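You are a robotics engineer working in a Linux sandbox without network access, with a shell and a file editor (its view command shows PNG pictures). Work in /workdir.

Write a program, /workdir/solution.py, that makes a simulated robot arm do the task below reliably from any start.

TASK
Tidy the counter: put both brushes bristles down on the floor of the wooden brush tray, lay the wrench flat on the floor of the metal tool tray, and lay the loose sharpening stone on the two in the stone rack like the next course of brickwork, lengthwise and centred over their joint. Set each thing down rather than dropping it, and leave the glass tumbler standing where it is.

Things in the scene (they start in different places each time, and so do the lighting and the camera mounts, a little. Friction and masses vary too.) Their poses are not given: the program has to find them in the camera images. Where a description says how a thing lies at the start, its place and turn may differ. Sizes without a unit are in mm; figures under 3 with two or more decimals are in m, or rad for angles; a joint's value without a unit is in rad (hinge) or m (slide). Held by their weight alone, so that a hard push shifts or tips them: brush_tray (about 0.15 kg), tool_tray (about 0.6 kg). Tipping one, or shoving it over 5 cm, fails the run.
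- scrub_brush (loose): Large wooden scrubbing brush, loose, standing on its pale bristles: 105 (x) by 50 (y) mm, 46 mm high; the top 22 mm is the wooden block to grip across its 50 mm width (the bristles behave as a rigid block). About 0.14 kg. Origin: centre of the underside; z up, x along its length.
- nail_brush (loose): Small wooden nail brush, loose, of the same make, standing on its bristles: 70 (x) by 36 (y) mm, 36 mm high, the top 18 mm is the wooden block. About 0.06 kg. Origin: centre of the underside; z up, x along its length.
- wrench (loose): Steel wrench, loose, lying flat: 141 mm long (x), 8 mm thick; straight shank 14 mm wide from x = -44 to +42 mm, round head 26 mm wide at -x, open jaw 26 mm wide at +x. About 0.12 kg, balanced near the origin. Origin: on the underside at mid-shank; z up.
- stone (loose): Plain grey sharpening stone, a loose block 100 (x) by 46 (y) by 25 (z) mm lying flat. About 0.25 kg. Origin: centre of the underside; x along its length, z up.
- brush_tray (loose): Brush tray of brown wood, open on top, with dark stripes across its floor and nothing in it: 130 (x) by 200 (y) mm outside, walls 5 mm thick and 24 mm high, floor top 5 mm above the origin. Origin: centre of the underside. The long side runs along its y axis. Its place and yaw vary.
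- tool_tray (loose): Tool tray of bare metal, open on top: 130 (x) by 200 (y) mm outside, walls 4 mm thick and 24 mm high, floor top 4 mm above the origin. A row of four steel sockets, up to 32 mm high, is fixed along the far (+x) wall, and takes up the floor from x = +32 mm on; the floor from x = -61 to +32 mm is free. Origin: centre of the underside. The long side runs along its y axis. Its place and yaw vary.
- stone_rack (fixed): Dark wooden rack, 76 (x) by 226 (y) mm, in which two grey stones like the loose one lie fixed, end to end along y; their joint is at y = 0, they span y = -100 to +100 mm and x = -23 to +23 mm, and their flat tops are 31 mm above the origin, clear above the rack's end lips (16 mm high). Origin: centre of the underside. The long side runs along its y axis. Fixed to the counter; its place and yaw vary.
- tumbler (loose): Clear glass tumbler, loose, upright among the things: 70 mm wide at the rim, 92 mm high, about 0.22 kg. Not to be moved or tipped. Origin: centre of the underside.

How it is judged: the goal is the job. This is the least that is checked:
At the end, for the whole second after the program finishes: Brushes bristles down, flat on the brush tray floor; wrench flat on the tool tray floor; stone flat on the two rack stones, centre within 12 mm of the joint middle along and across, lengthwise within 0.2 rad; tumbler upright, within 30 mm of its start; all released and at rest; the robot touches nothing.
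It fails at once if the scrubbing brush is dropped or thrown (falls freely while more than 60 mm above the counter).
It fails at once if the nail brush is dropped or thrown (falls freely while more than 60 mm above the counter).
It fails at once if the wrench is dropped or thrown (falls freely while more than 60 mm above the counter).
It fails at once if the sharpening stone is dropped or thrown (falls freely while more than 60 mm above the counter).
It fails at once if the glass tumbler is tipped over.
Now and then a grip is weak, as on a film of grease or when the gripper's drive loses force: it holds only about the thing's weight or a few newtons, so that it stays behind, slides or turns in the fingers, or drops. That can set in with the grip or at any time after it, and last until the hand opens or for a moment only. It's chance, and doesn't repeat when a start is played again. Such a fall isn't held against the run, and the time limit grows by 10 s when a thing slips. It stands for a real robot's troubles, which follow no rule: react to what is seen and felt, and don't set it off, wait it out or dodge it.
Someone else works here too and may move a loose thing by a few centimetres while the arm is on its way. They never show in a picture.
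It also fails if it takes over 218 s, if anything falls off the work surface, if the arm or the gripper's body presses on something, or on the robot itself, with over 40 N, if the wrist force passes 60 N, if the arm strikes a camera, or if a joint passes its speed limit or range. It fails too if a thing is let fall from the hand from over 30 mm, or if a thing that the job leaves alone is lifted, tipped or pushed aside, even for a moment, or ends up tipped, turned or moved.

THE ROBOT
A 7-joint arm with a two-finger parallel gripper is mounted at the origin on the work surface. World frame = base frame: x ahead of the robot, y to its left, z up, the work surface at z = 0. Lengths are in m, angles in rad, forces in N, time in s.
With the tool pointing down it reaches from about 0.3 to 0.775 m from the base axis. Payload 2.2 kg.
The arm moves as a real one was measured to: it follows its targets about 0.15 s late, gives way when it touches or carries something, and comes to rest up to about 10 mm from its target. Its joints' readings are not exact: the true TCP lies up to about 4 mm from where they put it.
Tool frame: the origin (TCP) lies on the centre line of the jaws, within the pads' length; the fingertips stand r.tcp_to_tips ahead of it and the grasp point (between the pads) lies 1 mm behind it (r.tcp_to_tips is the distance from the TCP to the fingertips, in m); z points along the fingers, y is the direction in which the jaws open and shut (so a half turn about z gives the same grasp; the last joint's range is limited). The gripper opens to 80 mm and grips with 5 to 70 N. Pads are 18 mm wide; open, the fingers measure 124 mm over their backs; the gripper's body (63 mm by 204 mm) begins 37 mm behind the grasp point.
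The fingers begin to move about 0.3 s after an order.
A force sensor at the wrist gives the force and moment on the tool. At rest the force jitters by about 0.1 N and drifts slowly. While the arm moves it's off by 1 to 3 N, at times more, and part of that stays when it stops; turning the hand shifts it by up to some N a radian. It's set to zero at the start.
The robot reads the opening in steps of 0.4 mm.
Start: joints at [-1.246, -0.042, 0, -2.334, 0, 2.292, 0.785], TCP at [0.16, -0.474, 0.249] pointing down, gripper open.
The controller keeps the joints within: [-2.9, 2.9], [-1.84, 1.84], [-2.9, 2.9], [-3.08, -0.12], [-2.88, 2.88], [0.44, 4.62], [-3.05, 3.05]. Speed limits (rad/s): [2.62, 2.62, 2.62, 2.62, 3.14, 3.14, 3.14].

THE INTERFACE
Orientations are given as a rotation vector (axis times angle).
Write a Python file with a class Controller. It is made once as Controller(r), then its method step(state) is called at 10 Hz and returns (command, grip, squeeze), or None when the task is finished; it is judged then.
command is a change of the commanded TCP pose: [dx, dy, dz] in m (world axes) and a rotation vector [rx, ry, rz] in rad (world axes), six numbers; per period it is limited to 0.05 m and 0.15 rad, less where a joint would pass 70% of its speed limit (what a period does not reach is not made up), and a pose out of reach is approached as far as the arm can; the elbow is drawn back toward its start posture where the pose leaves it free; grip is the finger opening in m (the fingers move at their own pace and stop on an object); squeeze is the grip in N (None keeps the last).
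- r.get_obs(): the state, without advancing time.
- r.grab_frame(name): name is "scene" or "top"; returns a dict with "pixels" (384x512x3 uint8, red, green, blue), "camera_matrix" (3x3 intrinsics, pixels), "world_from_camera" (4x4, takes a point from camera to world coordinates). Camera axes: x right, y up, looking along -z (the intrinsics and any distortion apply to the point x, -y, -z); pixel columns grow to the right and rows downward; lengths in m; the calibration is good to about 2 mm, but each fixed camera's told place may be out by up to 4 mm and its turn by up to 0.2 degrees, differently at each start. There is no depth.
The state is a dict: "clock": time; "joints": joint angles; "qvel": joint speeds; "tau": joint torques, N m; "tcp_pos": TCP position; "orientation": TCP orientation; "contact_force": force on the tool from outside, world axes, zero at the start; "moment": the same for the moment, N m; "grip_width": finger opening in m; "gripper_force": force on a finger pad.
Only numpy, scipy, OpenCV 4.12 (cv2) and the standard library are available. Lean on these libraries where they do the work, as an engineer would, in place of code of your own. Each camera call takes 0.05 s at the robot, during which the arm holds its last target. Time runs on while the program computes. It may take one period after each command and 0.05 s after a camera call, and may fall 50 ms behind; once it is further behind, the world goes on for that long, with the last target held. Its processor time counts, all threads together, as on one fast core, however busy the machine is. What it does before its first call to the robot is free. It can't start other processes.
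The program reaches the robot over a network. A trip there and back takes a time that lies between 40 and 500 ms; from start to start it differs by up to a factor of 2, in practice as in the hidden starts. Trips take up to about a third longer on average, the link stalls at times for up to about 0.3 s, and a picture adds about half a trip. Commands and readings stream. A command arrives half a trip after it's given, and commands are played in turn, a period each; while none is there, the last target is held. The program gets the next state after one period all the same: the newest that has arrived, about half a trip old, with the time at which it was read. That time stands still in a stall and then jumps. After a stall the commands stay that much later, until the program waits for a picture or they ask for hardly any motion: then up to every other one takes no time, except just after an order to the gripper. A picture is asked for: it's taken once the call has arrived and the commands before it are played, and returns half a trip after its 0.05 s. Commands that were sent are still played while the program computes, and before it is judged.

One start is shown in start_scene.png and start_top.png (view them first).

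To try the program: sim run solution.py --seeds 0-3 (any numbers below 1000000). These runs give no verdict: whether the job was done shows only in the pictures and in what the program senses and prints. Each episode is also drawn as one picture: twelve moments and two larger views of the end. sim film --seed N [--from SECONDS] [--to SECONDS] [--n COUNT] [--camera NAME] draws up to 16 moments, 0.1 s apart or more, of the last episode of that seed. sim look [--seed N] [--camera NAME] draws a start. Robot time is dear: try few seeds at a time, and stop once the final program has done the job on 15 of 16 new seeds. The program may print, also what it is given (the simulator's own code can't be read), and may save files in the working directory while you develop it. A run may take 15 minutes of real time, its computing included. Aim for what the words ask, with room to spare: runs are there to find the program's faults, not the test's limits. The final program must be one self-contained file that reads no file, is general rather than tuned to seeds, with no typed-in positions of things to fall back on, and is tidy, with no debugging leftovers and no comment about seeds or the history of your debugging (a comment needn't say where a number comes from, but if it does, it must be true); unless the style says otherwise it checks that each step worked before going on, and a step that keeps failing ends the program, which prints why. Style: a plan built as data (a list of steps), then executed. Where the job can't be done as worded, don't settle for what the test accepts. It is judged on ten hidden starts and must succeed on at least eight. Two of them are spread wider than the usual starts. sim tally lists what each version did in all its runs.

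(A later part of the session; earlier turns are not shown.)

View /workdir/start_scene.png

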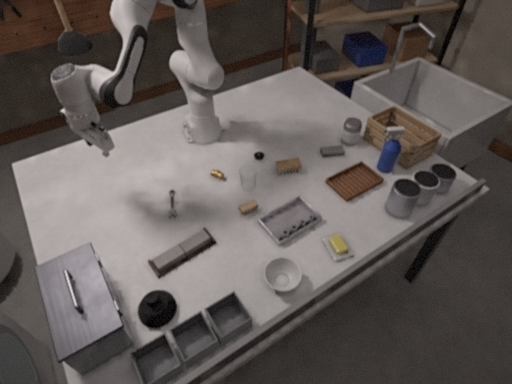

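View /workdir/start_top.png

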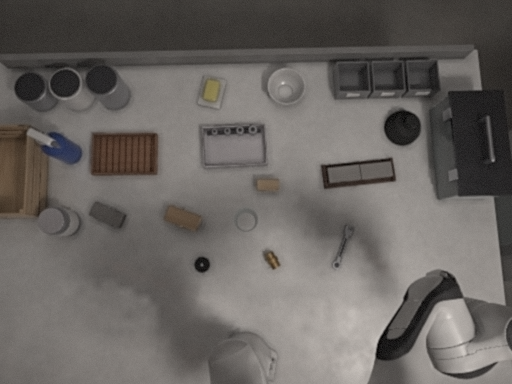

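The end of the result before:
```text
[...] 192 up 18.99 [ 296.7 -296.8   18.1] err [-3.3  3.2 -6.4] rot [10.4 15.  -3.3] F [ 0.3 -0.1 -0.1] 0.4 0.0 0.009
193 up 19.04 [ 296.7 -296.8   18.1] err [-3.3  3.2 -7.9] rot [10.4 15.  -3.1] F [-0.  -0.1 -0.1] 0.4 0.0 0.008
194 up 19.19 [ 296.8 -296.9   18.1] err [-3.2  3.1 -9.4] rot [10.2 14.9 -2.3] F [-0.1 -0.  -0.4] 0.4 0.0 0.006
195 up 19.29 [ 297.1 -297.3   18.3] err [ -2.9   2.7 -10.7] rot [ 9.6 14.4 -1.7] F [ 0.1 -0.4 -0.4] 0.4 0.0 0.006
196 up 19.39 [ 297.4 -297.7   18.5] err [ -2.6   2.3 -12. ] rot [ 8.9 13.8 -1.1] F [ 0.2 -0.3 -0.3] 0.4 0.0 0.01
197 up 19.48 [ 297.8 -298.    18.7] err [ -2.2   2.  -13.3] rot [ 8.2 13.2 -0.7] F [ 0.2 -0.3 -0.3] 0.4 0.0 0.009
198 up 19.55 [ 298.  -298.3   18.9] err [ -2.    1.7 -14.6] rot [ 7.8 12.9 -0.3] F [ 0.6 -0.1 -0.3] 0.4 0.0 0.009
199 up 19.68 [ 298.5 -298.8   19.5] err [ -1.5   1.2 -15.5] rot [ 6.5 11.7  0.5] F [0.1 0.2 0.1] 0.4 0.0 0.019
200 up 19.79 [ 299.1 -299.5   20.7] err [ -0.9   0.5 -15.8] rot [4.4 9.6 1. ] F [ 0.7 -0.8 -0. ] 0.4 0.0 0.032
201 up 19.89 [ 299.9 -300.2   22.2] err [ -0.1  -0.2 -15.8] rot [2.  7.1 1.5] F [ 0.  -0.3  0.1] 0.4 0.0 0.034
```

```bash
cd /workdir; cat > dev/p1.py <<'E'
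"""Tidy the counter: brushes into the brush tray, wrench into the tool tray, stone onto the rack.

Things are found by fitting wire models to both cameras. For each thing the planner picks a grasp
and a route that clear the surroundings and writes them down as a list of steps. The controller
executes the list; a step that fails its check leads to a fresh look and a fresh list.
Lengths are in m, angles in rad, forces in N.
"""
from collections import Counter, deque, namedtuple
from dataclasses import dataclass, replace
from itertools import product

import cv2
import numpy as np
from scipy.spatial.transform import Rotation

cv2.setNumThreads(1)


def rot_z(angle):
    c, s = np.cos(angle), np.sin(angle)
    return np.array([[c, -s, 0], [s, c, 0], [0, 0, 1.0]])


def ramp(x, low, high):
    return np.clip((x - low) / (high - low), 0, 1)


def wrap_half(angle):
    """The angle modulo a half turn, nearest to zero."""
    return (angle + np.pi / 2) % np.pi - np.pi / 2


def up(height):
    return np.array([0, 0, height])


def lattice(xs, ys, zs):
    return np.stack(np.meshgrid(xs, ys, zs), axis=-1).reshape(-1, 3).astype(float)


def square(centre, reach, count):
    steps = np.linspace(-reach, reach, count)
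    return centre + lattice(steps, steps, [0])


# ---------------------------------------------------------------- models of the things
# An outline is a list of arrays whose rows are (point, tangent, weight) in the thing's own frame.
# It depends on the eye, the camera's place in that frame.

EDGE_SPACING = 0.007


def line(a, b, weight=1.0):
    a, b = np.asarray(a, float), np.asarray(b, float)
    length = np.linalg.norm(b - a)
    n = max(1, round(length / EDGE_SPACING))
    rows = np.empty((n, 7))
    rows[:, :3] = a + (np.arange(n)[:, None] + 0.5) / n * (b - a)
    rows[:, 3:6] = (b - a) / length
    rows[:, 6] = weight * length / n
    return rows


def ring(radius, z, x=0.0, y=0.0, start=0.0, span=2 * np.pi):
    n = max(6, round(radius * span / EDGE_SPACING))
    angles = start + span * (np.arange(n) + 0.5) / n
    c, s = np.cos(angles), np.sin(angles)
    return np.column_stack([x + radius * c, y + radius * s, np.full(n, z), -s, c, np.zeros(n),
                            np.full(n, radius * span / n)])


def corners(lx, ly, z):
    return np.array([[lx, -ly, 0], [lx, ly, 0], [-lx, ly, 0], [-lx, -ly, 0]]) / 2 + up(z)


def rectangle(lx, ly, z, weight=1.0):
    c = corners(lx, ly, z)
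    return [line(c[i - 1], c[i], weight) for i in range(4)]


def box(eye, lx, ly, z0, z1, weight=1.0):
    top, foot = corners(lx, ly, z1), corners(lx, ly, z0)
    facing = [eye[0] > lx / 2, eye[1] > ly / 2, eye[0] < -lx / 2, eye[1] < -ly / 2]
    slant = np.hypot(*eye[:2]) / np.linalg.norm(eye)
    edges = []
    for i in range(4):
        j = (i + 1) % 4
        edges.append(line(top[i], top[j], weight * (0.4 if facing[i] else 1)))
        if facing[i]:
            edges.append(line(foot[i], foot[j], weight * 0.7))
        if facing[i] != facing[j]:
            edges.append(line(foot[j], top[j], weight * slant))
    return edges


def cone(eye, r0, z0, r1, z1, transparent=False):
    bearing = np.arctan2(eye[1], eye[0])
    side = np.array([-np.sin(bearing), np.cos(bearing), 0])
    slant = np.hypot(*eye[:2]) / np.linalg.norm(eye)
    foot = ring(r0, z0) if transparent else ring(r0, z0, start=bearing - np.pi / 2, span=np.pi)
    flanks = [line(k * r0 * side + up(z0), k * r1 * side + up(z1), slant) for k in (-1, 1)]
    return [ring(r1, z1), foot] + flanks


def wrench_outline(_eye):
    edges = [ring(0.013, 0.005, x=-0.057, start=0.6, span=2 * np.pi - 1.2), ring(0.006, 0.008, x=-0.057)]
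    for k in (-1, 1):
        edges += [line([-0.044, k * 0.006, 0.006], [0.042, k * 0.006, 0.006], 0.6),
                  line([0.047, k * 0.013, 0.005], [0.071, k * 0.013, 0.005])]
    return edges


def tray_outline(eye):
    return box(eye, 0.130, 0.200, 0, 0.024) + rectangle(0.119, 0.189, 0.022, 0.5)


def rack_outline(eye):
    joint = [line([-0.023, y, 0.031], [0.023, y, 0.031], 0.5) for y in (-0.003, 0.003)]
    return box(eye, 0.076, 0.226, 0, 0.008, 0.6) + box(eye, 0.046, 0.200, 0.008, 0.031) + joint


def area(lx, ly, z):
    return lattice(np.linspace(-lx, lx, 5) / 2, np.linspace(-ly, ly, 4) / 2, [z])


def border(lx, ly, z):
    return np.vstack(rectangle(lx, ly, z))[::3, :3]


def tray_walls(thickness):
    return ([(k * (0.065 - thickness / 2), 0, thickness, 0.200, 0.024) for k in (-1, 1)]
            + [(0, k * (0.100 - thickness / 2), 0.130, thickness, 0.024) for k in (-1, 1)])


@dataclass(frozen=True)
class Kind:
    size: tuple               # bounding box
    outline: object           # eye -> edges
    patches: tuple            # (colour, points, gain): colours to expect or, with gain < 0, not to expect
    least: float              # lowest score that counts as a sighting
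    contrast: float = 0.05    # edge strength that earns half marks
    tint: float = 0.0         # weight of colour edges next to brightness edges
    period: float = np.pi     # turn after which it looks the same; 0 if it is round
    parts: tuple = ()         # (x, y, lx, ly, height) of its solid parts, if not the whole box


def brush(lx, ly, height, block):
    top = area(lx - 0.014, ly - 0.014, height)
    return Kind((lx, ly, height), lambda eye: box(eye, lx, ly, height - block, height),
                (("wood", top, 0.3), ("smooth", top, 0.2)), 0.75, tint=0.7)


SOCKET_BORES = np.array([[0.046, y, z] for y, z in ((-0.06, 0.032), (-0.02, 0.029), (0.02, 0.026), (0.06, 0.023))])
SOCKET_RAIL = lattice([0.046], np.linspace(-0.08, 0.08, 5), [0.010])

# In the order in which they are searched for: the most distinct first.
KINDS = {
    "stone_rack": Kind((0.076, 0.226, 0.031), rack_outline,
                       (("dark", border(0.064, 0.214, 0.01), 0.3), ("dark", area(0.025, 0.17, 0.031), -0.2)), 0.6),
    "brush_tray": Kind((0.130, 0.200, 0.024), tray_outline,
                       (("brown", border(0.118, 0.188, 0.02), 0.3), ("brown", border(0.155, 0.225, 0.015), -0.3)),
                       0.55, tint=0.7, parts=tuple(tray_walls(0.005))),
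    "tool_tray": Kind((0.130, 0.200, 0.032), tray_outline,
                      (("dent", SOCKET_BORES, 0.15), ("dent", SOCKET_RAIL, 0.15)), 0.45, period=2 * np.pi,
                      parts=tuple(tray_walls(0.004) + [(0.0465, 0, 0.029, 0.19, 0.032)])),
    "cup": Kind((0.116, 0.116, 0.068), lambda eye: [ring(0.057, 0.01)],
                (("dark", area(0.07, 0.07, 0.03), 0.5),), 0.85, period=0),
    "bottle": Kind((0.09, 0.09, 0.225), lambda eye: cone(eye, 0.033, 0, 0.033, 0.115)[1:],
                   (("blue", lattice([-0.015, 0.015], [-0.015, 0.015], [0.02, 0.06, 0.1]), 0.6),), 0.8, period=0),
    "can": Kind((0.1, 0.1, 0.125), lambda eye: cone(eye, 0.048, 0, 0.048, 0.123), (), 0.37, period=0),
    "bowl": Kind((0.12, 0.12, 0.05), lambda eye: [ring(0.058, 0.048)],
                 (("clear", area(0.07, 0.07, 0.03), 0.2),), 0.55, contrast=0.025, period=0),
    "plug": Kind((0.05, 0.05, 0.02), lambda eye: [ring(0.023, 0.01)],
                 (("dark", area(0.025, 0.025, 0.01), 0.4),), 0.85, period=0),
    "scrub_brush": brush(0.105, 0.050, 0.046, 0.022),
    "nail_brush": brush(0.070, 0.036, 0.036, 0.018),
    "soap": Kind((0.11, 0.08, 0.035), lambda eye: rectangle(0.066, 0.042, 0.028),
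                 (("yellow", area(0.055, 0.032, 0.033), 0.5),), 0.8, tint=0.7),
    "fitting": Kind((0.06, 0.034, 0.032), lambda eye: rectangle(0.054, 0.028, 0.016),
                    (("yellow", area(0.04, 0.015, 0.02), 0.5),), 0.6, tint=0.7),
    "jar": Kind((0.084, 0.084, 0.105), lambda eye: cone(eye, 0.04, 0, 0.036, 0.1),
                (("grey", area(0.04, 0.04, 0.1), 0.1),), 0.48, contrast=0.025, period=0),
    "stone": Kind((0.100, 0.046, 0.025), lambda eye: box(eye, 0.100, 0.046, 0, 0.025),
                  (("stone", area(0.086, 0.032, 0.025), 0.3),), 0.65, contrast=0.025),
    "wrench": Kind((0.141, 0.026, 0.008), wrench_outline,
                   (("dent", lattice(np.linspace(-0.024, 0.024, 7), [0], [0.008]), 0.15),
                    ("dent", np.array([[-0.057, 0, 0.008]]), 0.15)), 0.55, period=2 * np.pi),
    "tumbler": Kind((0.07, 0.07, 0.092), lambda eye: cone(eye, 0.029, 0.004, 0.035, 0.092, transparent=True),
                    (("clear", area(0.04, 0.04, 0.04), 0.3),), 0.58, contrast=0.012, period=0),
}

# Each thing to be moved, and where it belongs.
JOBS = {"wrench": "tool_tray", "nail_brush": "brush_tray", "scrub_brush": "brush_tray", "stone": "stone_rack"}
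SEAT_HEIGHT = {"tool_tray": 0.004, "brush_tray": 0.005, "stone_rack": 0.031}
ESSENTIAL = {*JOBS, *SEAT_HEIGHT, "tumbler"}


@dataclass(frozen=True)
class Thing:
    name: str
    pos: np.ndarray
    yaw: float
    score: float = 0.0

    @property
    def kind(self):
        return KINDS[self.name]

    def to_world(self, points):
        return self.pos + points @ rot_z(self.yaw).T

    def to_local(self, points):
        return (points - self.pos) @ rot_z(self.yaw)

    def hull(self):
        """Points on the lower and upper rims of its bounding box."""
        lx, ly, height = self.kind.size
        rims = [border(lx, ly, 0), corners(lx, ly, 0), corners(lx, ly, height)]
        return self.to_world(np.vstack(rims))

    def plan_distance(self, points):
        """Signed distance of the points from its footprint, seen from above."""
        local = self.to_local(points)
        if not self.kind.period:
            return np.hypot(local[..., 0], local[..., 1]) - self.kind.size[0] / 2
        return rectangle_distance(local[..., 0], local[..., 1], *self.kind.size[:2])

    def distance(self, points):
        """Signed distance of the points from its solid parts, which all reach down to the counter."""
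        local = self.to_local(points)
        x, y, z = local[..., 0], local[..., 1], local[..., 2]
        if not self.kind.parts:
            return join_distances(self.plan_distance(points), z - self.kind.size[2])
        return np.min([join_distances(rectangle_distance(x - cx, y - cy, lx, ly), z - height)
                       for cx, cy, lx, ly, height in self.kind.parts], axis=0)


def join_distances(a, b):
    """Signed distance from the intersection of two perpendicular regions."""
    return np.hypot(np.maximum(a, 0), np.maximum(b, 0)) + np.minimum(np.maximum(a, b), 0)


def rectangle_distance(x, y, lx, ly):
    return join_distances(np.abs(x) - lx / 2, np.abs(y) - ly / 2)


# ---------------------------------------------------------------- vision

class View:
    """Averaged pictures from one camera, as maps of edges and of colours relative to the counter."""

    def __init__(self, frames):
        pose, intrinsics = frames[0]["world_from_camera"], frames[0]["camera_matrix"]
        self.eye = pose[:3, 3].copy()
        doubled = np.array([[2, 0, 0.5], [0, 2, 0.5], [0, 0, 1]])  # the maps have twice the resolution
        self.matrix = doubled @ intrinsics @ np.diag([1, -1, -1]) @ pose[:3, :3].T
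        self.focal = 2 * intrinsics[0, 0]

        rgb = np.mean([frame["pixels"] for frame in frames], axis=0, dtype=np.float32)
        coarse = cv2.resize(rgb, None, fx=0.25, fy=0.25, interpolation=cv2.INTER_AREA)
        counter = cv2.resize(np.float32(cv2.medianBlur(np.uint8(coarse), 21)), rgb.shape[1::-1])
        opponents = np.float32([[0.3, 0.5, 0.2], [1, -1, 0], [0, 1, -1]])
        picture, counter = (cv2.transform(cv2.log(image + 12), opponents) for image in (rgb, counter))
        light, red, yellow = cv2.split(cv2.GaussianBlur(picture, (0, 0), 0.7) - counter)

        own_light = cv2.extractChannel(picture, 0)
        detail = own_light - cv2.GaussianBlur(own_light, (0, 0), 2.5)
        roughness = cv2.GaussianBlur(np.abs(own_light - cv2.blur(own_light, (3, 3))), (0, 0), 1.0)
        grey = 1 - ramp(cv2.magnitude(red, yellow), 0.08, 0.2)
        self.colours = {
            "grey": grey,
            "stone": grey * ramp(-light, 0.04, 0.15) * ramp(light, -1.0, -0.7),
            "clear": grey * (1 - ramp(np.abs(light), 0.15, 0.35)),
            "dark": ramp(-light, 0.35, 0.65),
            "wood": ramp(red + yellow, 0.1, 0.2) * ramp(yellow - red, -0.08, -0.02) * ramp(red - yellow, -0.2, -0.1),
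            "brown": ramp(red + yellow, 0.08, 0.2),
            "yellow": ramp(yellow, 0.12, 0.25) * ramp(yellow - red, 0.03, 0.12),
            "blue": ramp(-yellow, 0.15, 0.35),
            "dent": ramp(-detail, 0, 0.3),
            "smooth": 1 - ramp(roughness, 0.012, 0.03),
        }
        self.tensors = [self.structure_tensor(c) for c in (own_light, picture[..., 1] + picture[..., 2])]
        self.visible = np.ones(self.tensors[0].shape[:2], np.uint8)
        self.edge_maps = {}

    @staticmethod
    def structure_tensor(channel):
        fine = cv2.GaussianBlur(cv2.resize(channel, None, fx=2, fy=2, interpolation=cv2.INTER_CUBIC), (0, 0), 1.0)
        gx, gy = (cv2.Sobel(fine, cv2.CV_32F, *order, scale=0.25) for order in ((1, 0), (0, 1)))
        return cv2.merge([gy * gy - gx * gx, -2 * gx * gy, gx * gx + gy * gy])

    def edges(self, kind, coarse):
        """Cosine and sine of twice the edge direction, times a saturating edge strength."""
        key = kind.contrast, kind.tint, coarse
        if key not in self.edge_maps:
            if coarse:
                self.edge_maps[key] = cv2.GaussianBlur(self.edges(kind, False), (0, 0), 1.5)
            else:
                cos, sin, energy = cv2.split(cv2.scaleAdd(self.tensors[1], kind.tint, self.tensors[0]))
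                scale = 1 / (energy + kind.contrast * cv2.sqrt(energy) + 1e-9)
                self.edge_maps[key] = cv2.merge([cos * scale, sin * scale])
        return self.edge_maps[key]

    def project(self, points):
        rays = (points - self.eye) @ self.matrix.T
        return rays[..., :2] / rays[..., 2:]

    def pixel_maps(self, places, offsets):
        """Columns and rows of every offset (across) at every place (down)."""
        a, b = np.float32((places - self.eye) @ self.matrix.T), np.float32(offsets @ self.matrix.T)
        depth = a[:, 2:] + b[:, 2]
        return (a[:, :1] + b[:, 0]) / depth, (a[:, 1:2] + b[:, 1]) / depth

    def hide(self, points):
        """Masks out the convex body spanned by the points."""
        cv2.fillConvexPoly(self.visible, cv2.convexHull(np.int32(self.project(points))), 0)

    def match(self, kind, places, yaw, coarse=False):
        """For the kind at each place: the marks earned by what is visible, and the visible share."""
        turn, middle = rot_z(yaw), places.mean(axis=0)
        outline = np.vstack(kind.outline((self.eye - middle) @ turn))[::2 if coarse else 1]
        points, tangents = outline[:, :3] @ turn.T, outline[:, 3:6] @ turn.T
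        along = self.project(middle + points + 1e-3 * tangents) - self.project(middle + points)
        twice = 2 * np.arctan2(along[:, 1], along[:, 0])
        weights = np.float32(outline[:, 6] / outline[:, 6].sum())
        u, v = self.pixel_maps(places, points)
        seen = cv2.remap(self.visible, u, v, cv2.INTER_NEAREST)
        found = cv2.remap(self.edges(kind, coarse), u, v, cv2.INTER_LINEAR)
        marks = ((found[..., 0] * seen) @ np.float32(weights * np.cos(twice))
                 + (found[..., 1] * seen) @ np.float32(weights * np.sin(twice)))
        share = seen @ weights
        for colour, spots, gain in kind.patches:
            u, v = self.pixel_maps(places, spots @ turn.T)
            seen = cv2.remap(self.visible, u, v, cv2.INTER_NEAREST)
            found = cv2.remap(self.colours[colour], u / 2 - 0.25, v / 2 - 0.25, cv2.INTER_LINEAR)
            marks += gain * share * (found * seen).sum(axis=1) / np.maximum(seen.sum(axis=1), 1)
        return marks, share


LEAST_VISIBLE = 0.5  # visible share of an outline, summed over the cameras, needed to judge it


def score(views, kind, places, yaw, coarse=False):
    marks, share = np.sum([view.match(kind, places, yaw, coarse) for view in views], axis=0)
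    return marks / np.maximum(share, LEAST_VISIBLE)


def visible_share(views, thing):
    return sum(view.match(thing.kind, thing.pos[None], thing.yaw)[1][0] for view in views)


def refine(views, thing, reach=0.007):
    """The best fit close to the given pose, by a shrinking grid search."""
    kind = thing.kind
    turns = np.array([0, -2, 2] if kind.period else [0]) / max(kind.size[:2])
    for span in reach * np.array([1, 0.5, 0.25, 0.1]):
        places, yaws = square(thing.pos, span, 7), thing.yaw + span * turns
        scores = np.array([score(views, kind, places, yaw) for yaw in yaws])
        i, j = np.unravel_index(scores.argmax(), scores.shape)
        thing = Thing(thing.name, places[j], yaws[i], scores[i, j])
    return thing


def search(views, name, places, yaws, coarse_views, tries):
    """Refined fits at the most promising of the places and yaws, best first."""
    scores = np.array([score(coarse_views, KINDS[name], places, yaw, coarse=True) for yaw in yaws])
    best, best_yaw = scores.max(axis=0), yaws[scores.argmax(axis=0)]
    fits = []
    for _ in range(tries):
        j = best.argmax()
        fits.append(refine(views, Thing(name, places[j], best_yaw[j])))
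        best[np.linalg.norm(places - places[j], axis=1) < 0.015] = -np.inf
    return sorted(fits, key=lambda fit: -fit.score)


def yaw_grid(kind, middle, span):
    if not kind.period:
        return np.zeros(1)
    count = int(span * max(kind.size[:2]) / 0.036)
    return middle + np.linspace(-span, span, 2 * count + 1) / 2


def overlap(thing, others):
    """How deep its footprint reaches into those of the others."""
    hull = thing.hull()
    return max([0] + [-other.plan_distance(hull).min() for other in others])


class Scene:
    """What is known of the things on the counter."""

    def __init__(self):
        self.things = {}
        self.eye_shifts = np.zeros((2, 3))

    def __getitem__(self, name):
        return self.things[name]

    def others(self, *names):
        return [thing for name, thing in self.things.items() if name not in names]

    def find(self, views, name, avoid):
        """The best fit anywhere on the counter that does not overlap the things to avoid."""
        kind = KINDS[name]
        places = lattice(np.arange(0.12, 0.88, 0.007), np.arange(-0.6, 0.6, 0.007), [0])
        radius = np.linalg.norm(places, axis=1)
        places = places[(radius > 0.22) & (radius < (0.8 if name in ESSENTIAL else 1.0))]
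        for other in avoid:
            places = places[other.plan_distance(places) > 0.4 * min(kind.size[:2])]
        yaws = yaw_grid(kind, 0, np.pi if name in SEAT_HEIGHT else kind.period)
        fits = search(views, name, places, yaws, views[:1], tries=5 if kind.period else 10)
        if name in JOBS:
            fits = [fit for fit in fits if overlap(fit, [t for t in avoid if t.name in ESSENTIAL]) < 0.008]
        return fits[0] if fits and fits[0].score > kind.least else None

    def discover(self, views):
        """Finds everything from scratch, bringing the cameras into agreement on the way."""
        self.things = {}
        for name in KINDS:
            thing = self.find(views, name, self.others())
            if thing:
                self.things[name] = thing
            if name == "plug":
                self.align(views)

    def align(self, views):
        """Shifts the cameras so that they agree on the sharpest things found so far."""
        marks = [self[name] for name in ("stone_rack", "brush_tray", "plug") if name in self.things]
        if not marks:
            return
        gap = np.mean([refine(views[1:], mark).pos - refine(views[:1], mark).pos for mark in marks], axis=0)
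        shifts = np.outer([0.4, -0.6], gap)  # the top camera is trusted a little more
        self.eye_shifts += shifts
        for view, shift in zip(views, shifts):
            view.eye += shift
        self.things = {name: refine(views, thing) for name, thing in self.things.items()}
E
cat > dev/t1.py <<'E'
import sys,pickle,time,glob; sys.path.insert(0,'dev');sys.path.insert(0,'.')
import importlib; S=importlib.import_module(sys.argv[1]); globals().update({k:v for k,v in vars(S).items() if k[0]!='_'})
from multiprocessing import Pool
def draw(f,v,things):
    im=cv2.resize(f['pixels'][...,::-1],None,fx=2,fy=2,interpolation=cv2.INTER_CUBIC)
    for t in things:
        e=np.vstack(t.kind.outline(t.to_local(v.eye)))
        for q in v.project(t.to_world(e[:,:3])): im[int(np.clip(q[1]+.5,0,767)),int(np.clip(q[0]+.5,0,1023))]=(0,255,0)
        cv2.putText(im,t.name[:7],tuple(int(x) for x in v.project(t.pos)+[-20,-25]),0,.45,(0,255,255))
    return im
def go(s):
    d=pickle.load(open(f'data/s{s}.pkl','rb'));t=time.process_time()
    V=[View(d['top']),View(d['scene'])]
    sec={};orig=S.search
    def spy(v,name,*a,**k):
        f=orig(v,name,*a,**k); sec[name]=(f[0].score,max([g.score for g in f if np.linalg.norm(g.pos-f[0].pos)>.03]+[0])); return f
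    S.search=spy
    sc=Scene();sc.discover(V);S.search=orig
    txt=f'{s:2d} '+' '.join(f"{sc[n].score if n in sc.things else -sec[n][0]:5.2f}/{sec[n][1]:.2f}" for n in KINDS)+f' t={time.process_time()-t:.1f}'
    dif=f'{s:2d} '+''.join((n[:5]+str(np.round(1e3*(refine(V[1:],sc[n]).pos-refine(V[:1],sc[n]).pos)[:2]).astype(int))).ljust(15) for n in sorted(ESSENTIAL) if n in sc.things)
    return txt,sc,draw(d['top'][0],V[0],sc.others())[130:600,60:920],dif
if __name__=='__main__':
    R=Pool(4).map(go,range(24))
    print('   '+' '.join(n[:10].rjust(10) for n in KINDS))
    for r in R: print(r[0])
    for r in R: print(r[3])
    pickle.dump([{n:(t.pos,t.yaw) for n,t in r[1].things.items()} for r in R],open('det.pkl','wb'))
    for b in range(3): cv2.imwrite(f'r{b}.png',np.vstack([np.hstack([r[2] for r in R[8*b+2*i:8*b+2*i+2]]) for i in range(4)]))
E
export OMP_NUM_THREADS=1 OPENBLAS_NUM_THREADS=1; python3 dev/t1.py p1
```

View /workdir/r1.png

```text
   stone_rack brush_tray  tool_tray        cup     bottle        can       bowl       plug scrub_brus nail_brush       soap    fitting        jar      stone     wrench    tumbler
 0  0.90/0.43  0.96/0.50  0.60/0.38  1.26/0.44  1.17/0.39  0.45/0.34  0.91/0.56  1.15/0.59  0.92/0.00  0.83/0.60  0.87/0.43  0.68/0.41  0.75/0.48  0.96/0.38 -0.56/0.50  0.81/0.54 t=6.1
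 1  0.93/0.55  1.01/0.61  0.69/0.38  1.34/0.00  1.30/0.46  0.50/0.23  0.83/0.60  1.24/0.40  0.86/0.00  0.87/0.54  0.89/0.00  0.75/0.36  0.74/0.47  1.01/0.35  0.71/0.35  0.75/0.42 t=6.0
 2  0.92/0.00  0.99/0.53  0.63/0.36  1.34/0.00  1.18/0.40  0.50/0.30  0.88/0.56  1.25/0.57  0.95/0.50  0.88/0.66  0.94/0.47  0.75/0.41  0.71/0.42  1.00/0.74  0.89/0.51  0.94/0.47 t=6.0
 3  0.95/0.00  0.98/0.52  0.66/0.00  1.36/0.50  1.12/0.34  0.60/0.30  0.92/0.62  1.25/0.63  0.93/0.47  0.84/0.47  0.94/0.00  0.77/0.42  0.70/0.47  0.92/0.63  0.92/0.56  0.82/0.52 t=5.9
 4  0.89/0.54  0.93/0.55  0.59/0.00  1.32/0.30  1.26/0.00  0.58/0.31  0.73/0.55  1.23/0.33  0.96/0.55  0.86/0.63  0.95/0.48  0.80/0.40  0.61/0.47  0.98/0.29  0.80/0.46  0.68/0.45 t=5.8
 5  0.91/0.56  0.99/0.54  0.70/0.41  1.33/0.52  1.16/0.30  0.52/0.30  0.89/0.56  1.22/0.63  0.96/0.53  0.91/0.70  0.83/0.00  0.81/0.00  0.71/0.45  0.91/0.46  0.73/0.34  0.87/0.47 t=5.6
 6  0.87/0.52  0.96/0.52  0.66/0.40  1.29/0.34  1.24/0.20  0.48/0.28  0.71/0.56  1.21/0.44  0.87/0.00  0.83/0.63  0.90/0.00  0.68/0.35  0.62/0.48  0.97/0.30  0.59/0.29  0.77/0.46 t=6.2
 7  0.87/0.00  0.98/0.56  0.72/0.48  1.29/0.46  1.15/0.42  0.57/0.26  0.93/0.57  1.26/0.40  0.91/0.43  0.92/0.64  0.90/0.00  0.82/0.33  0.59/0.43  0.96/0.52  0.96/0.34  0.88/0.46 t=6.0
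 8  0.95/0.50  0.96/0.53  0.58/0.43  1.28/0.44  1.31/0.41  0.53/0.22  0.77/0.56  1.24/0.47  0.87/0.46  0.77/0.50  0.94/0.43  0.69/0.37  0.61/0.47  1.04/0.42  0.78/0.35  0.74/0.49 t=5.6
 9  0.91/0.51  0.97/0.52  0.70/0.35  1.28/0.44  1.21/0.45  0.49/0.36  0.90/0.59  1.20/0.65  0.90/0.00  0.82/0.76 -0.75/0.54  0.82/0.70  0.70/0.44  0.97/0.43  0.84/0.33  0.86/0.47 t=5.7
10  0.89/0.00  0.95/0.49  0.63/0.34  1.31/0.30  1.17/0.32  0.46/0.29  0.84/0.57  1.15/0.37  0.93/0.00  0.86/0.60  0.89/0.00  0.62/0.31  0.59/0.48  0.98/0.32 -0.50/0.29  0.88/0.44 t=5.4
11  0.93/0.57  0.95/0.52  0.67/0.39  1.34/0.34  1.36/0.54  0.54/0.24  0.69/0.51  1.27/0.40  0.97/0.00  0.92/0.61  0.91/0.00  0.83/0.36  0.66/0.51  1.05/0.29  0.86/0.29  0.64/0.47 t=5.6
12  0.89/0.50  1.01/0.52  0.65/0.34  1.16/0.49  1.25/0.32  0.57/0.22  0.91/0.59  1.23/0.45  0.85/0.00  0.89/0.65  0.98/0.45  0.65/0.30  0.60/0.48  0.85/0.35  0.79/0.34  0.88/0.47 t=5.4
13  0.82/0.54  0.97/0.59  0.73/0.40  1.31/0.31  1.11/0.29  0.47/0.27  0.87/0.57  1.22/0.37  0.96/0.00  0.88/0.68  0.91/0.47  0.74/0.36  0.70/0.42  1.03/0.46  0.86/0.32  0.93/0.57 t=5.5
14  0.92/0.54  0.93/0.56  0.75/0.42  1.30/0.41  1.13/0.35  0.59/0.28  0.72/0.56  1.25/0.54  0.92/0.44  0.90/0.47  0.90/0.41  0.65/0.40  0.61/0.49  1.00/0.23  0.89/0.60  0.86/0.47 t=5.5
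15  0.95/0.57  0.97/0.55  0.77/0.48  1.22/0.56  1.22/0.39  0.58/0.24  0.84/0.59  1.24/0.44  0.96/0.00  0.93/0.50  0.95/0.38  0.69/0.48  0.58/0.47  1.03/0.35  0.82/0.34  0.83/0.56 t=5.7
16  0.92/0.00  0.98/0.50  0.75/0.34  1.28/0.44  1.32/0.64  0.58/0.27  0.91/0.55  1.27/0.41  0.91/0.56  0.91/0.67  0.97/0.00  0.77/0.33  0.61/0.50  0.83/0.35  0.89/0.34  0.72/0.51 t=5.5
17  0.90/0.48  0.94/0.50  0.77/0.41  1.33/0.38  1.13/0.31  0.47/0.23  0.86/0.57  1.21/0.40  0.93/0.00  0.85/0.68  0.82/0.00  0.68/0.36  0.76/0.44  1.00/0.46  0.99/0.31  0.93/0.45 t=5.5
18  0.90/0.50  0.93/0.47  0.62/0.34  1.28/0.00  1.39/0.00  0.52/0.25  0.77/0.59  1.27/0.35  0.92/0.00  0.83/0.58  0.89/0.00  0.72/0.33  0.65/0.50  0.91/0.30  0.93/0.33  0.70/0.52 t=5.6
19  0.91/0.00  0.95/0.56  0.67/0.37  1.28/0.31  1.23/0.37  0.53/0.28  0.93/0.55  1.24/0.38  0.94/0.00  0.87/0.65  0.94/0.44  0.80/0.42  0.55/0.48  0.98/0.36  0.98/0.42  0.77/0.49 t=5.7
20  0.97/0.57  0.93/0.00  0.69/0.00  1.29/0.38  1.28/0.31  0.50/0.25  0.83/0.57  1.28/0.43  0.89/0.00  0.86/0.63  0.92/0.00  0.62/0.36  0.65/0.50  0.93/0.39  0.84/0.34  0.79/0.47 t=5.5
21  0.92/0.57  0.94/0.52  0.70/0.00  1.36/0.00  1.04/0.40  0.59/0.32  0.89/0.56  1.24/0.34  0.91/0.45  0.90/0.48 -0.78/0.32  0.75/0.67  0.63/0.46  1.00/0.42  0.94/0.29  0.92/0.52 t=5.6
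22  0.94/0.56  0.96/0.59  0.67/0.00  1.31/0.43  1.20/0.26  0.59/0.31  0.89/0.54  1.24/0.39  0.91/0.00  0.82/0.53  0.80/0.32  0.66/0.40  0.56/0.45  0.96/0.39  0.85/0.60  0.80/0.48 t=5.9
23  0.89/0.56  0.92/0.49  0.69/0.34  1.28/0.40  1.22/0.38  0.56/0.28  0.81/0.58  1.24/0.52  0.93/0.42  0.85/0.41  0.94/0.38  0.70/0.42  0.65/0.47  0.96/0.27  0.63/0.57  0.81/0.47 t=5.7
 0 brush[ 3 -2]   nail_[ 4 -5]   scrub[ 1 -5]   stone[2 0]     stone[-1  0]   tool_[ 10 -10] tumbl[2 2]     
 1 brush[ 1 -1]   nail_[ 9 -5]   scrub[-4 -5]   stone[1 2]     stone[0 2]     tool_[1 0]     tumbl[ 3 -5]   wrenc[-2 -1]   
 2 brush[ 2 -1]   nail_[ 3 -3]   scrub[ 4 -7]   stone[ 1 -1]   stone[-2  2]   tool_[ 1 -9]   tumbl[1 1]     wrenc[-2 -2]   
 3 brush[ 0 -2]   nail_[  2 -10] scrub[ 0 -2]   stone[-1  2]   stone[-1  3]   tool_[ 0 -2]   tumbl[1 0]     wrenc[-1 -1]   
 4 brush[ 3 -2]   nail_[ 3 -5]   scrub[ 4 -3]   stone[-2  0]   stone[0 4]     tool_[-1  2]   tumbl[ 3 -2]   wrenc[ 0 -3]   
 5 brush[ 3 -1]   nail_[ 4 -6]   scrub[ 4 -4]   stone[ 0 -5]   stone[-3  2]   tool_[ 2 -6]   tumbl[ 2 -5]   wrenc[ 1 -3]   
 6 brush[ 1 -1]   nail_[ 3 -3]   scrub[ 8 -6]   stone[ 2 -3]   stone[0 3]     tool_[-2 -1]   tumbl[ 2 -1]   wrenc[ 5 -8]   
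 7 brush[ 1 -2]   nail_[ 1 -2]   scrub[ 4 -4]   stone[ 1 -2]   stone[1 2]     tool_[-3 -1]   tumbl[1 1]     wrenc[-2 -2]   
 8 brush[0 0]     nail_[  7 -11] scrub[ 5 -7]   stone[ 2 -3]   stone[-2  1]   tool_[-5  4]   tumbl[0 3]     wrenc[-2  3]   
 9 brush[3 0]     nail_[-1 -6]   scrub[-1  0]   stone[ 3 -4]   stone[-1 -4]   tool_[-1 -2]   tumbl[4 0]     wrenc[-2 -1]   
10 brush[0 0]     nail_[ 2 -5]   scrub[ 4 -4]   stone[ 4 -1]   stone[-1  1]   tool_[ 0 -4]   tumbl[ 1 -2]   
11 brush[ 2 -2]   nail_[4 3]     scrub[ 5 -5]   stone[0 1]     stone[0 2]     tool_[-1 -4]   tumbl[ 4 -4]   wrenc[-4  2]   
12 brush[ 1 -1]   nail_[2 1]     scrub[ 8 -6]   stone[1 2]     stone[-4  2]   tool_[-5  1]   tumbl[ 4 -1]   wrenc[ 0 -1]   
13 brush[ 0 -1]   nail_[ 0 -4]   scrub[ 4 -3]   stone[0 1]     stone[1 0]     tool_[-2  0]   tumbl[1 0]     wrenc[-1 -1]   
14 brush[ 1 -1]   nail_[ 4 -3]   scrub[ 6 -6]   stone[3 0]     stone[-1  2]   tool_[-3 -2]   tumbl[0 0]     wrenc[1 0]     
15 brush[ 1 -1]   nail_[ 2 -1]   scrub[ 6 -2]   stone[-1  1]   stone[-1  0]   tool_[0 2]     tumbl[2 3]     wrenc[ 0 -2]   
16 brush[ 3 -2]   nail_[3 2]     scrub[ 6 -4]   stone[3 1]     stone[-3  1]   tool_[2 1]     tumbl[5 0]     wrenc[1 2]     
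17 brush[ 1 -3]   nail_[ 4 -2]   scrub[ 0 -2]   stone[ 1 -2]   stone[-1  3]   tool_[ 1 -2]   tumbl[ 2 -1]   wrenc[ 2 -1]   
18 brush[ 2 -1]   nail_[ 5 -3]   scrub[ 5 -5]   stone[ 3 -3]   stone[-2  2]   tool_[-3 -2]   tumbl[-3 -1]   wrenc[1 1]     
19 brush[3 0]     nail_[6 1]     scrub[4 0]     stone[0 3]     stone[-2 -2]   tool_[-1  2]   tumbl[ 3 -3]   wrenc[-2  1]   
20 brush[ 2 -2]   nail_[2 2]     scrub[ 4 -4]   stone[ 3 -3]   stone[-1  2]   tool_[-3  2]   tumbl[3 3]     wrenc[0 1]     
21 brush[ 2 -1]   nail_[ 1 -3]   scrub[ 1 -2]   stone[-1  0]   stone[0 2]     tool_[-2  1]   tumbl[0 0]     wrenc[1 0]     
22 brush[1 0]     nail_[ 2 -1]   scrub[ 4 -1]   stone[ 4 -3]   stone[0 1]     tool_[-1  0]   tumbl[-1  3]   wrenc[2 2]     
23 brush[ 1 -1]   nail_[ 0 -5]   scrub[ 5 -4]   stone[ 2 -3]   stone[-2  2]   tool_[-1  2]   tumbl[ 2 -2]   wrenc[ 7 -3]
```

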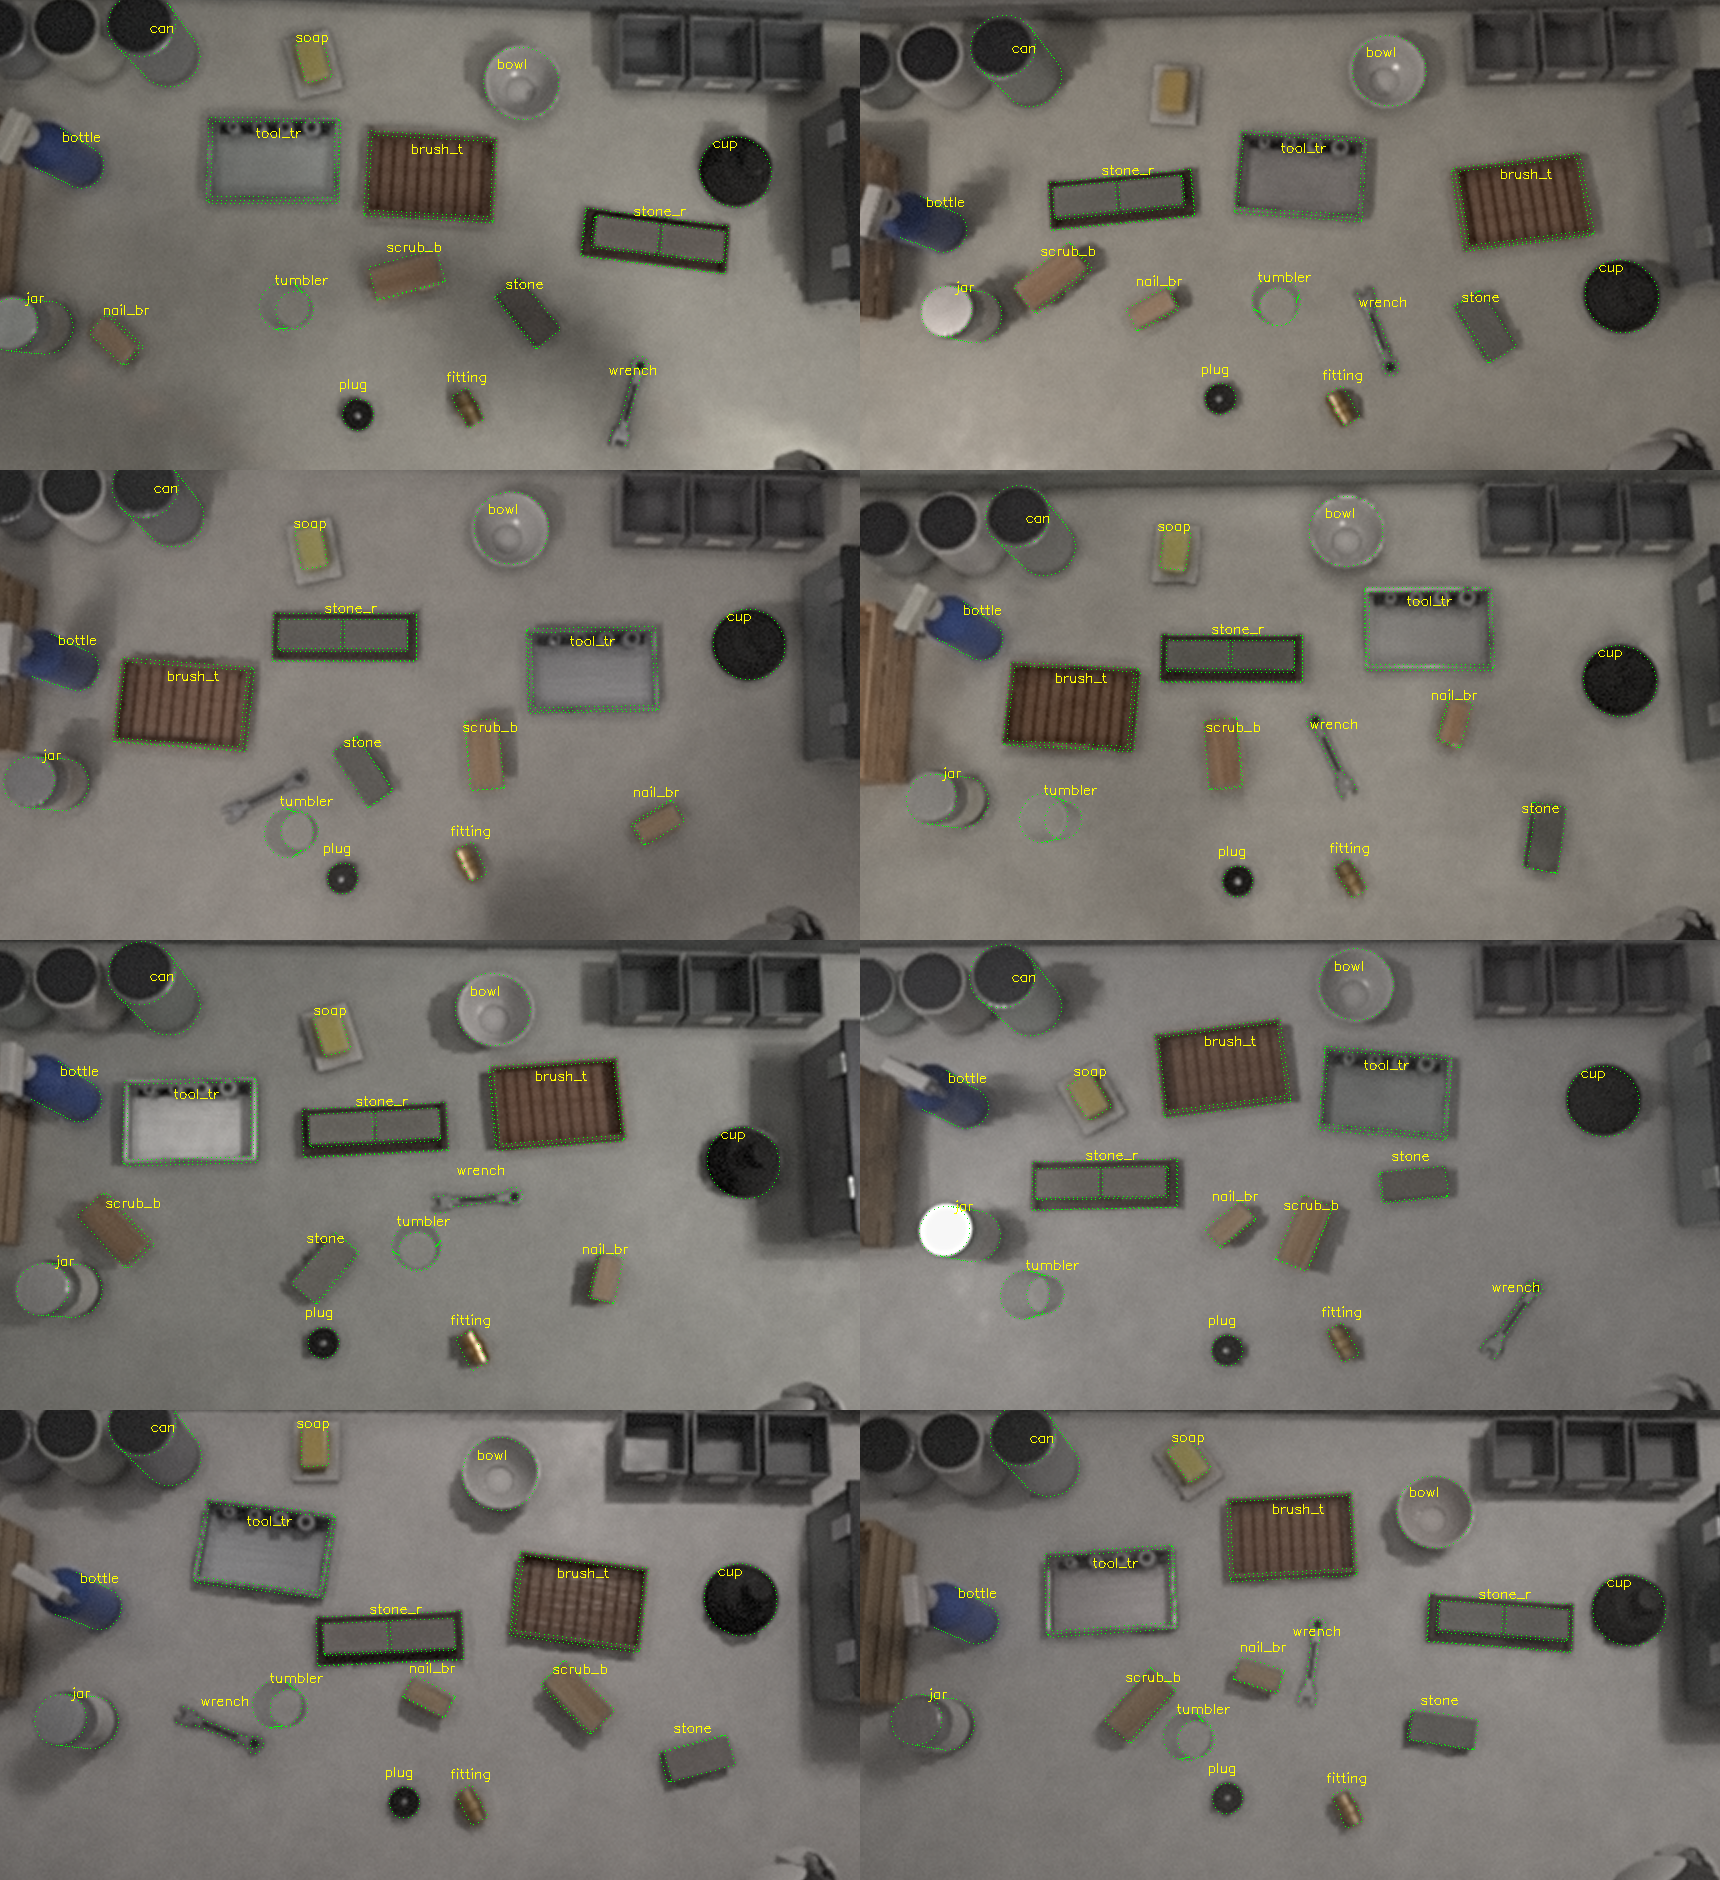

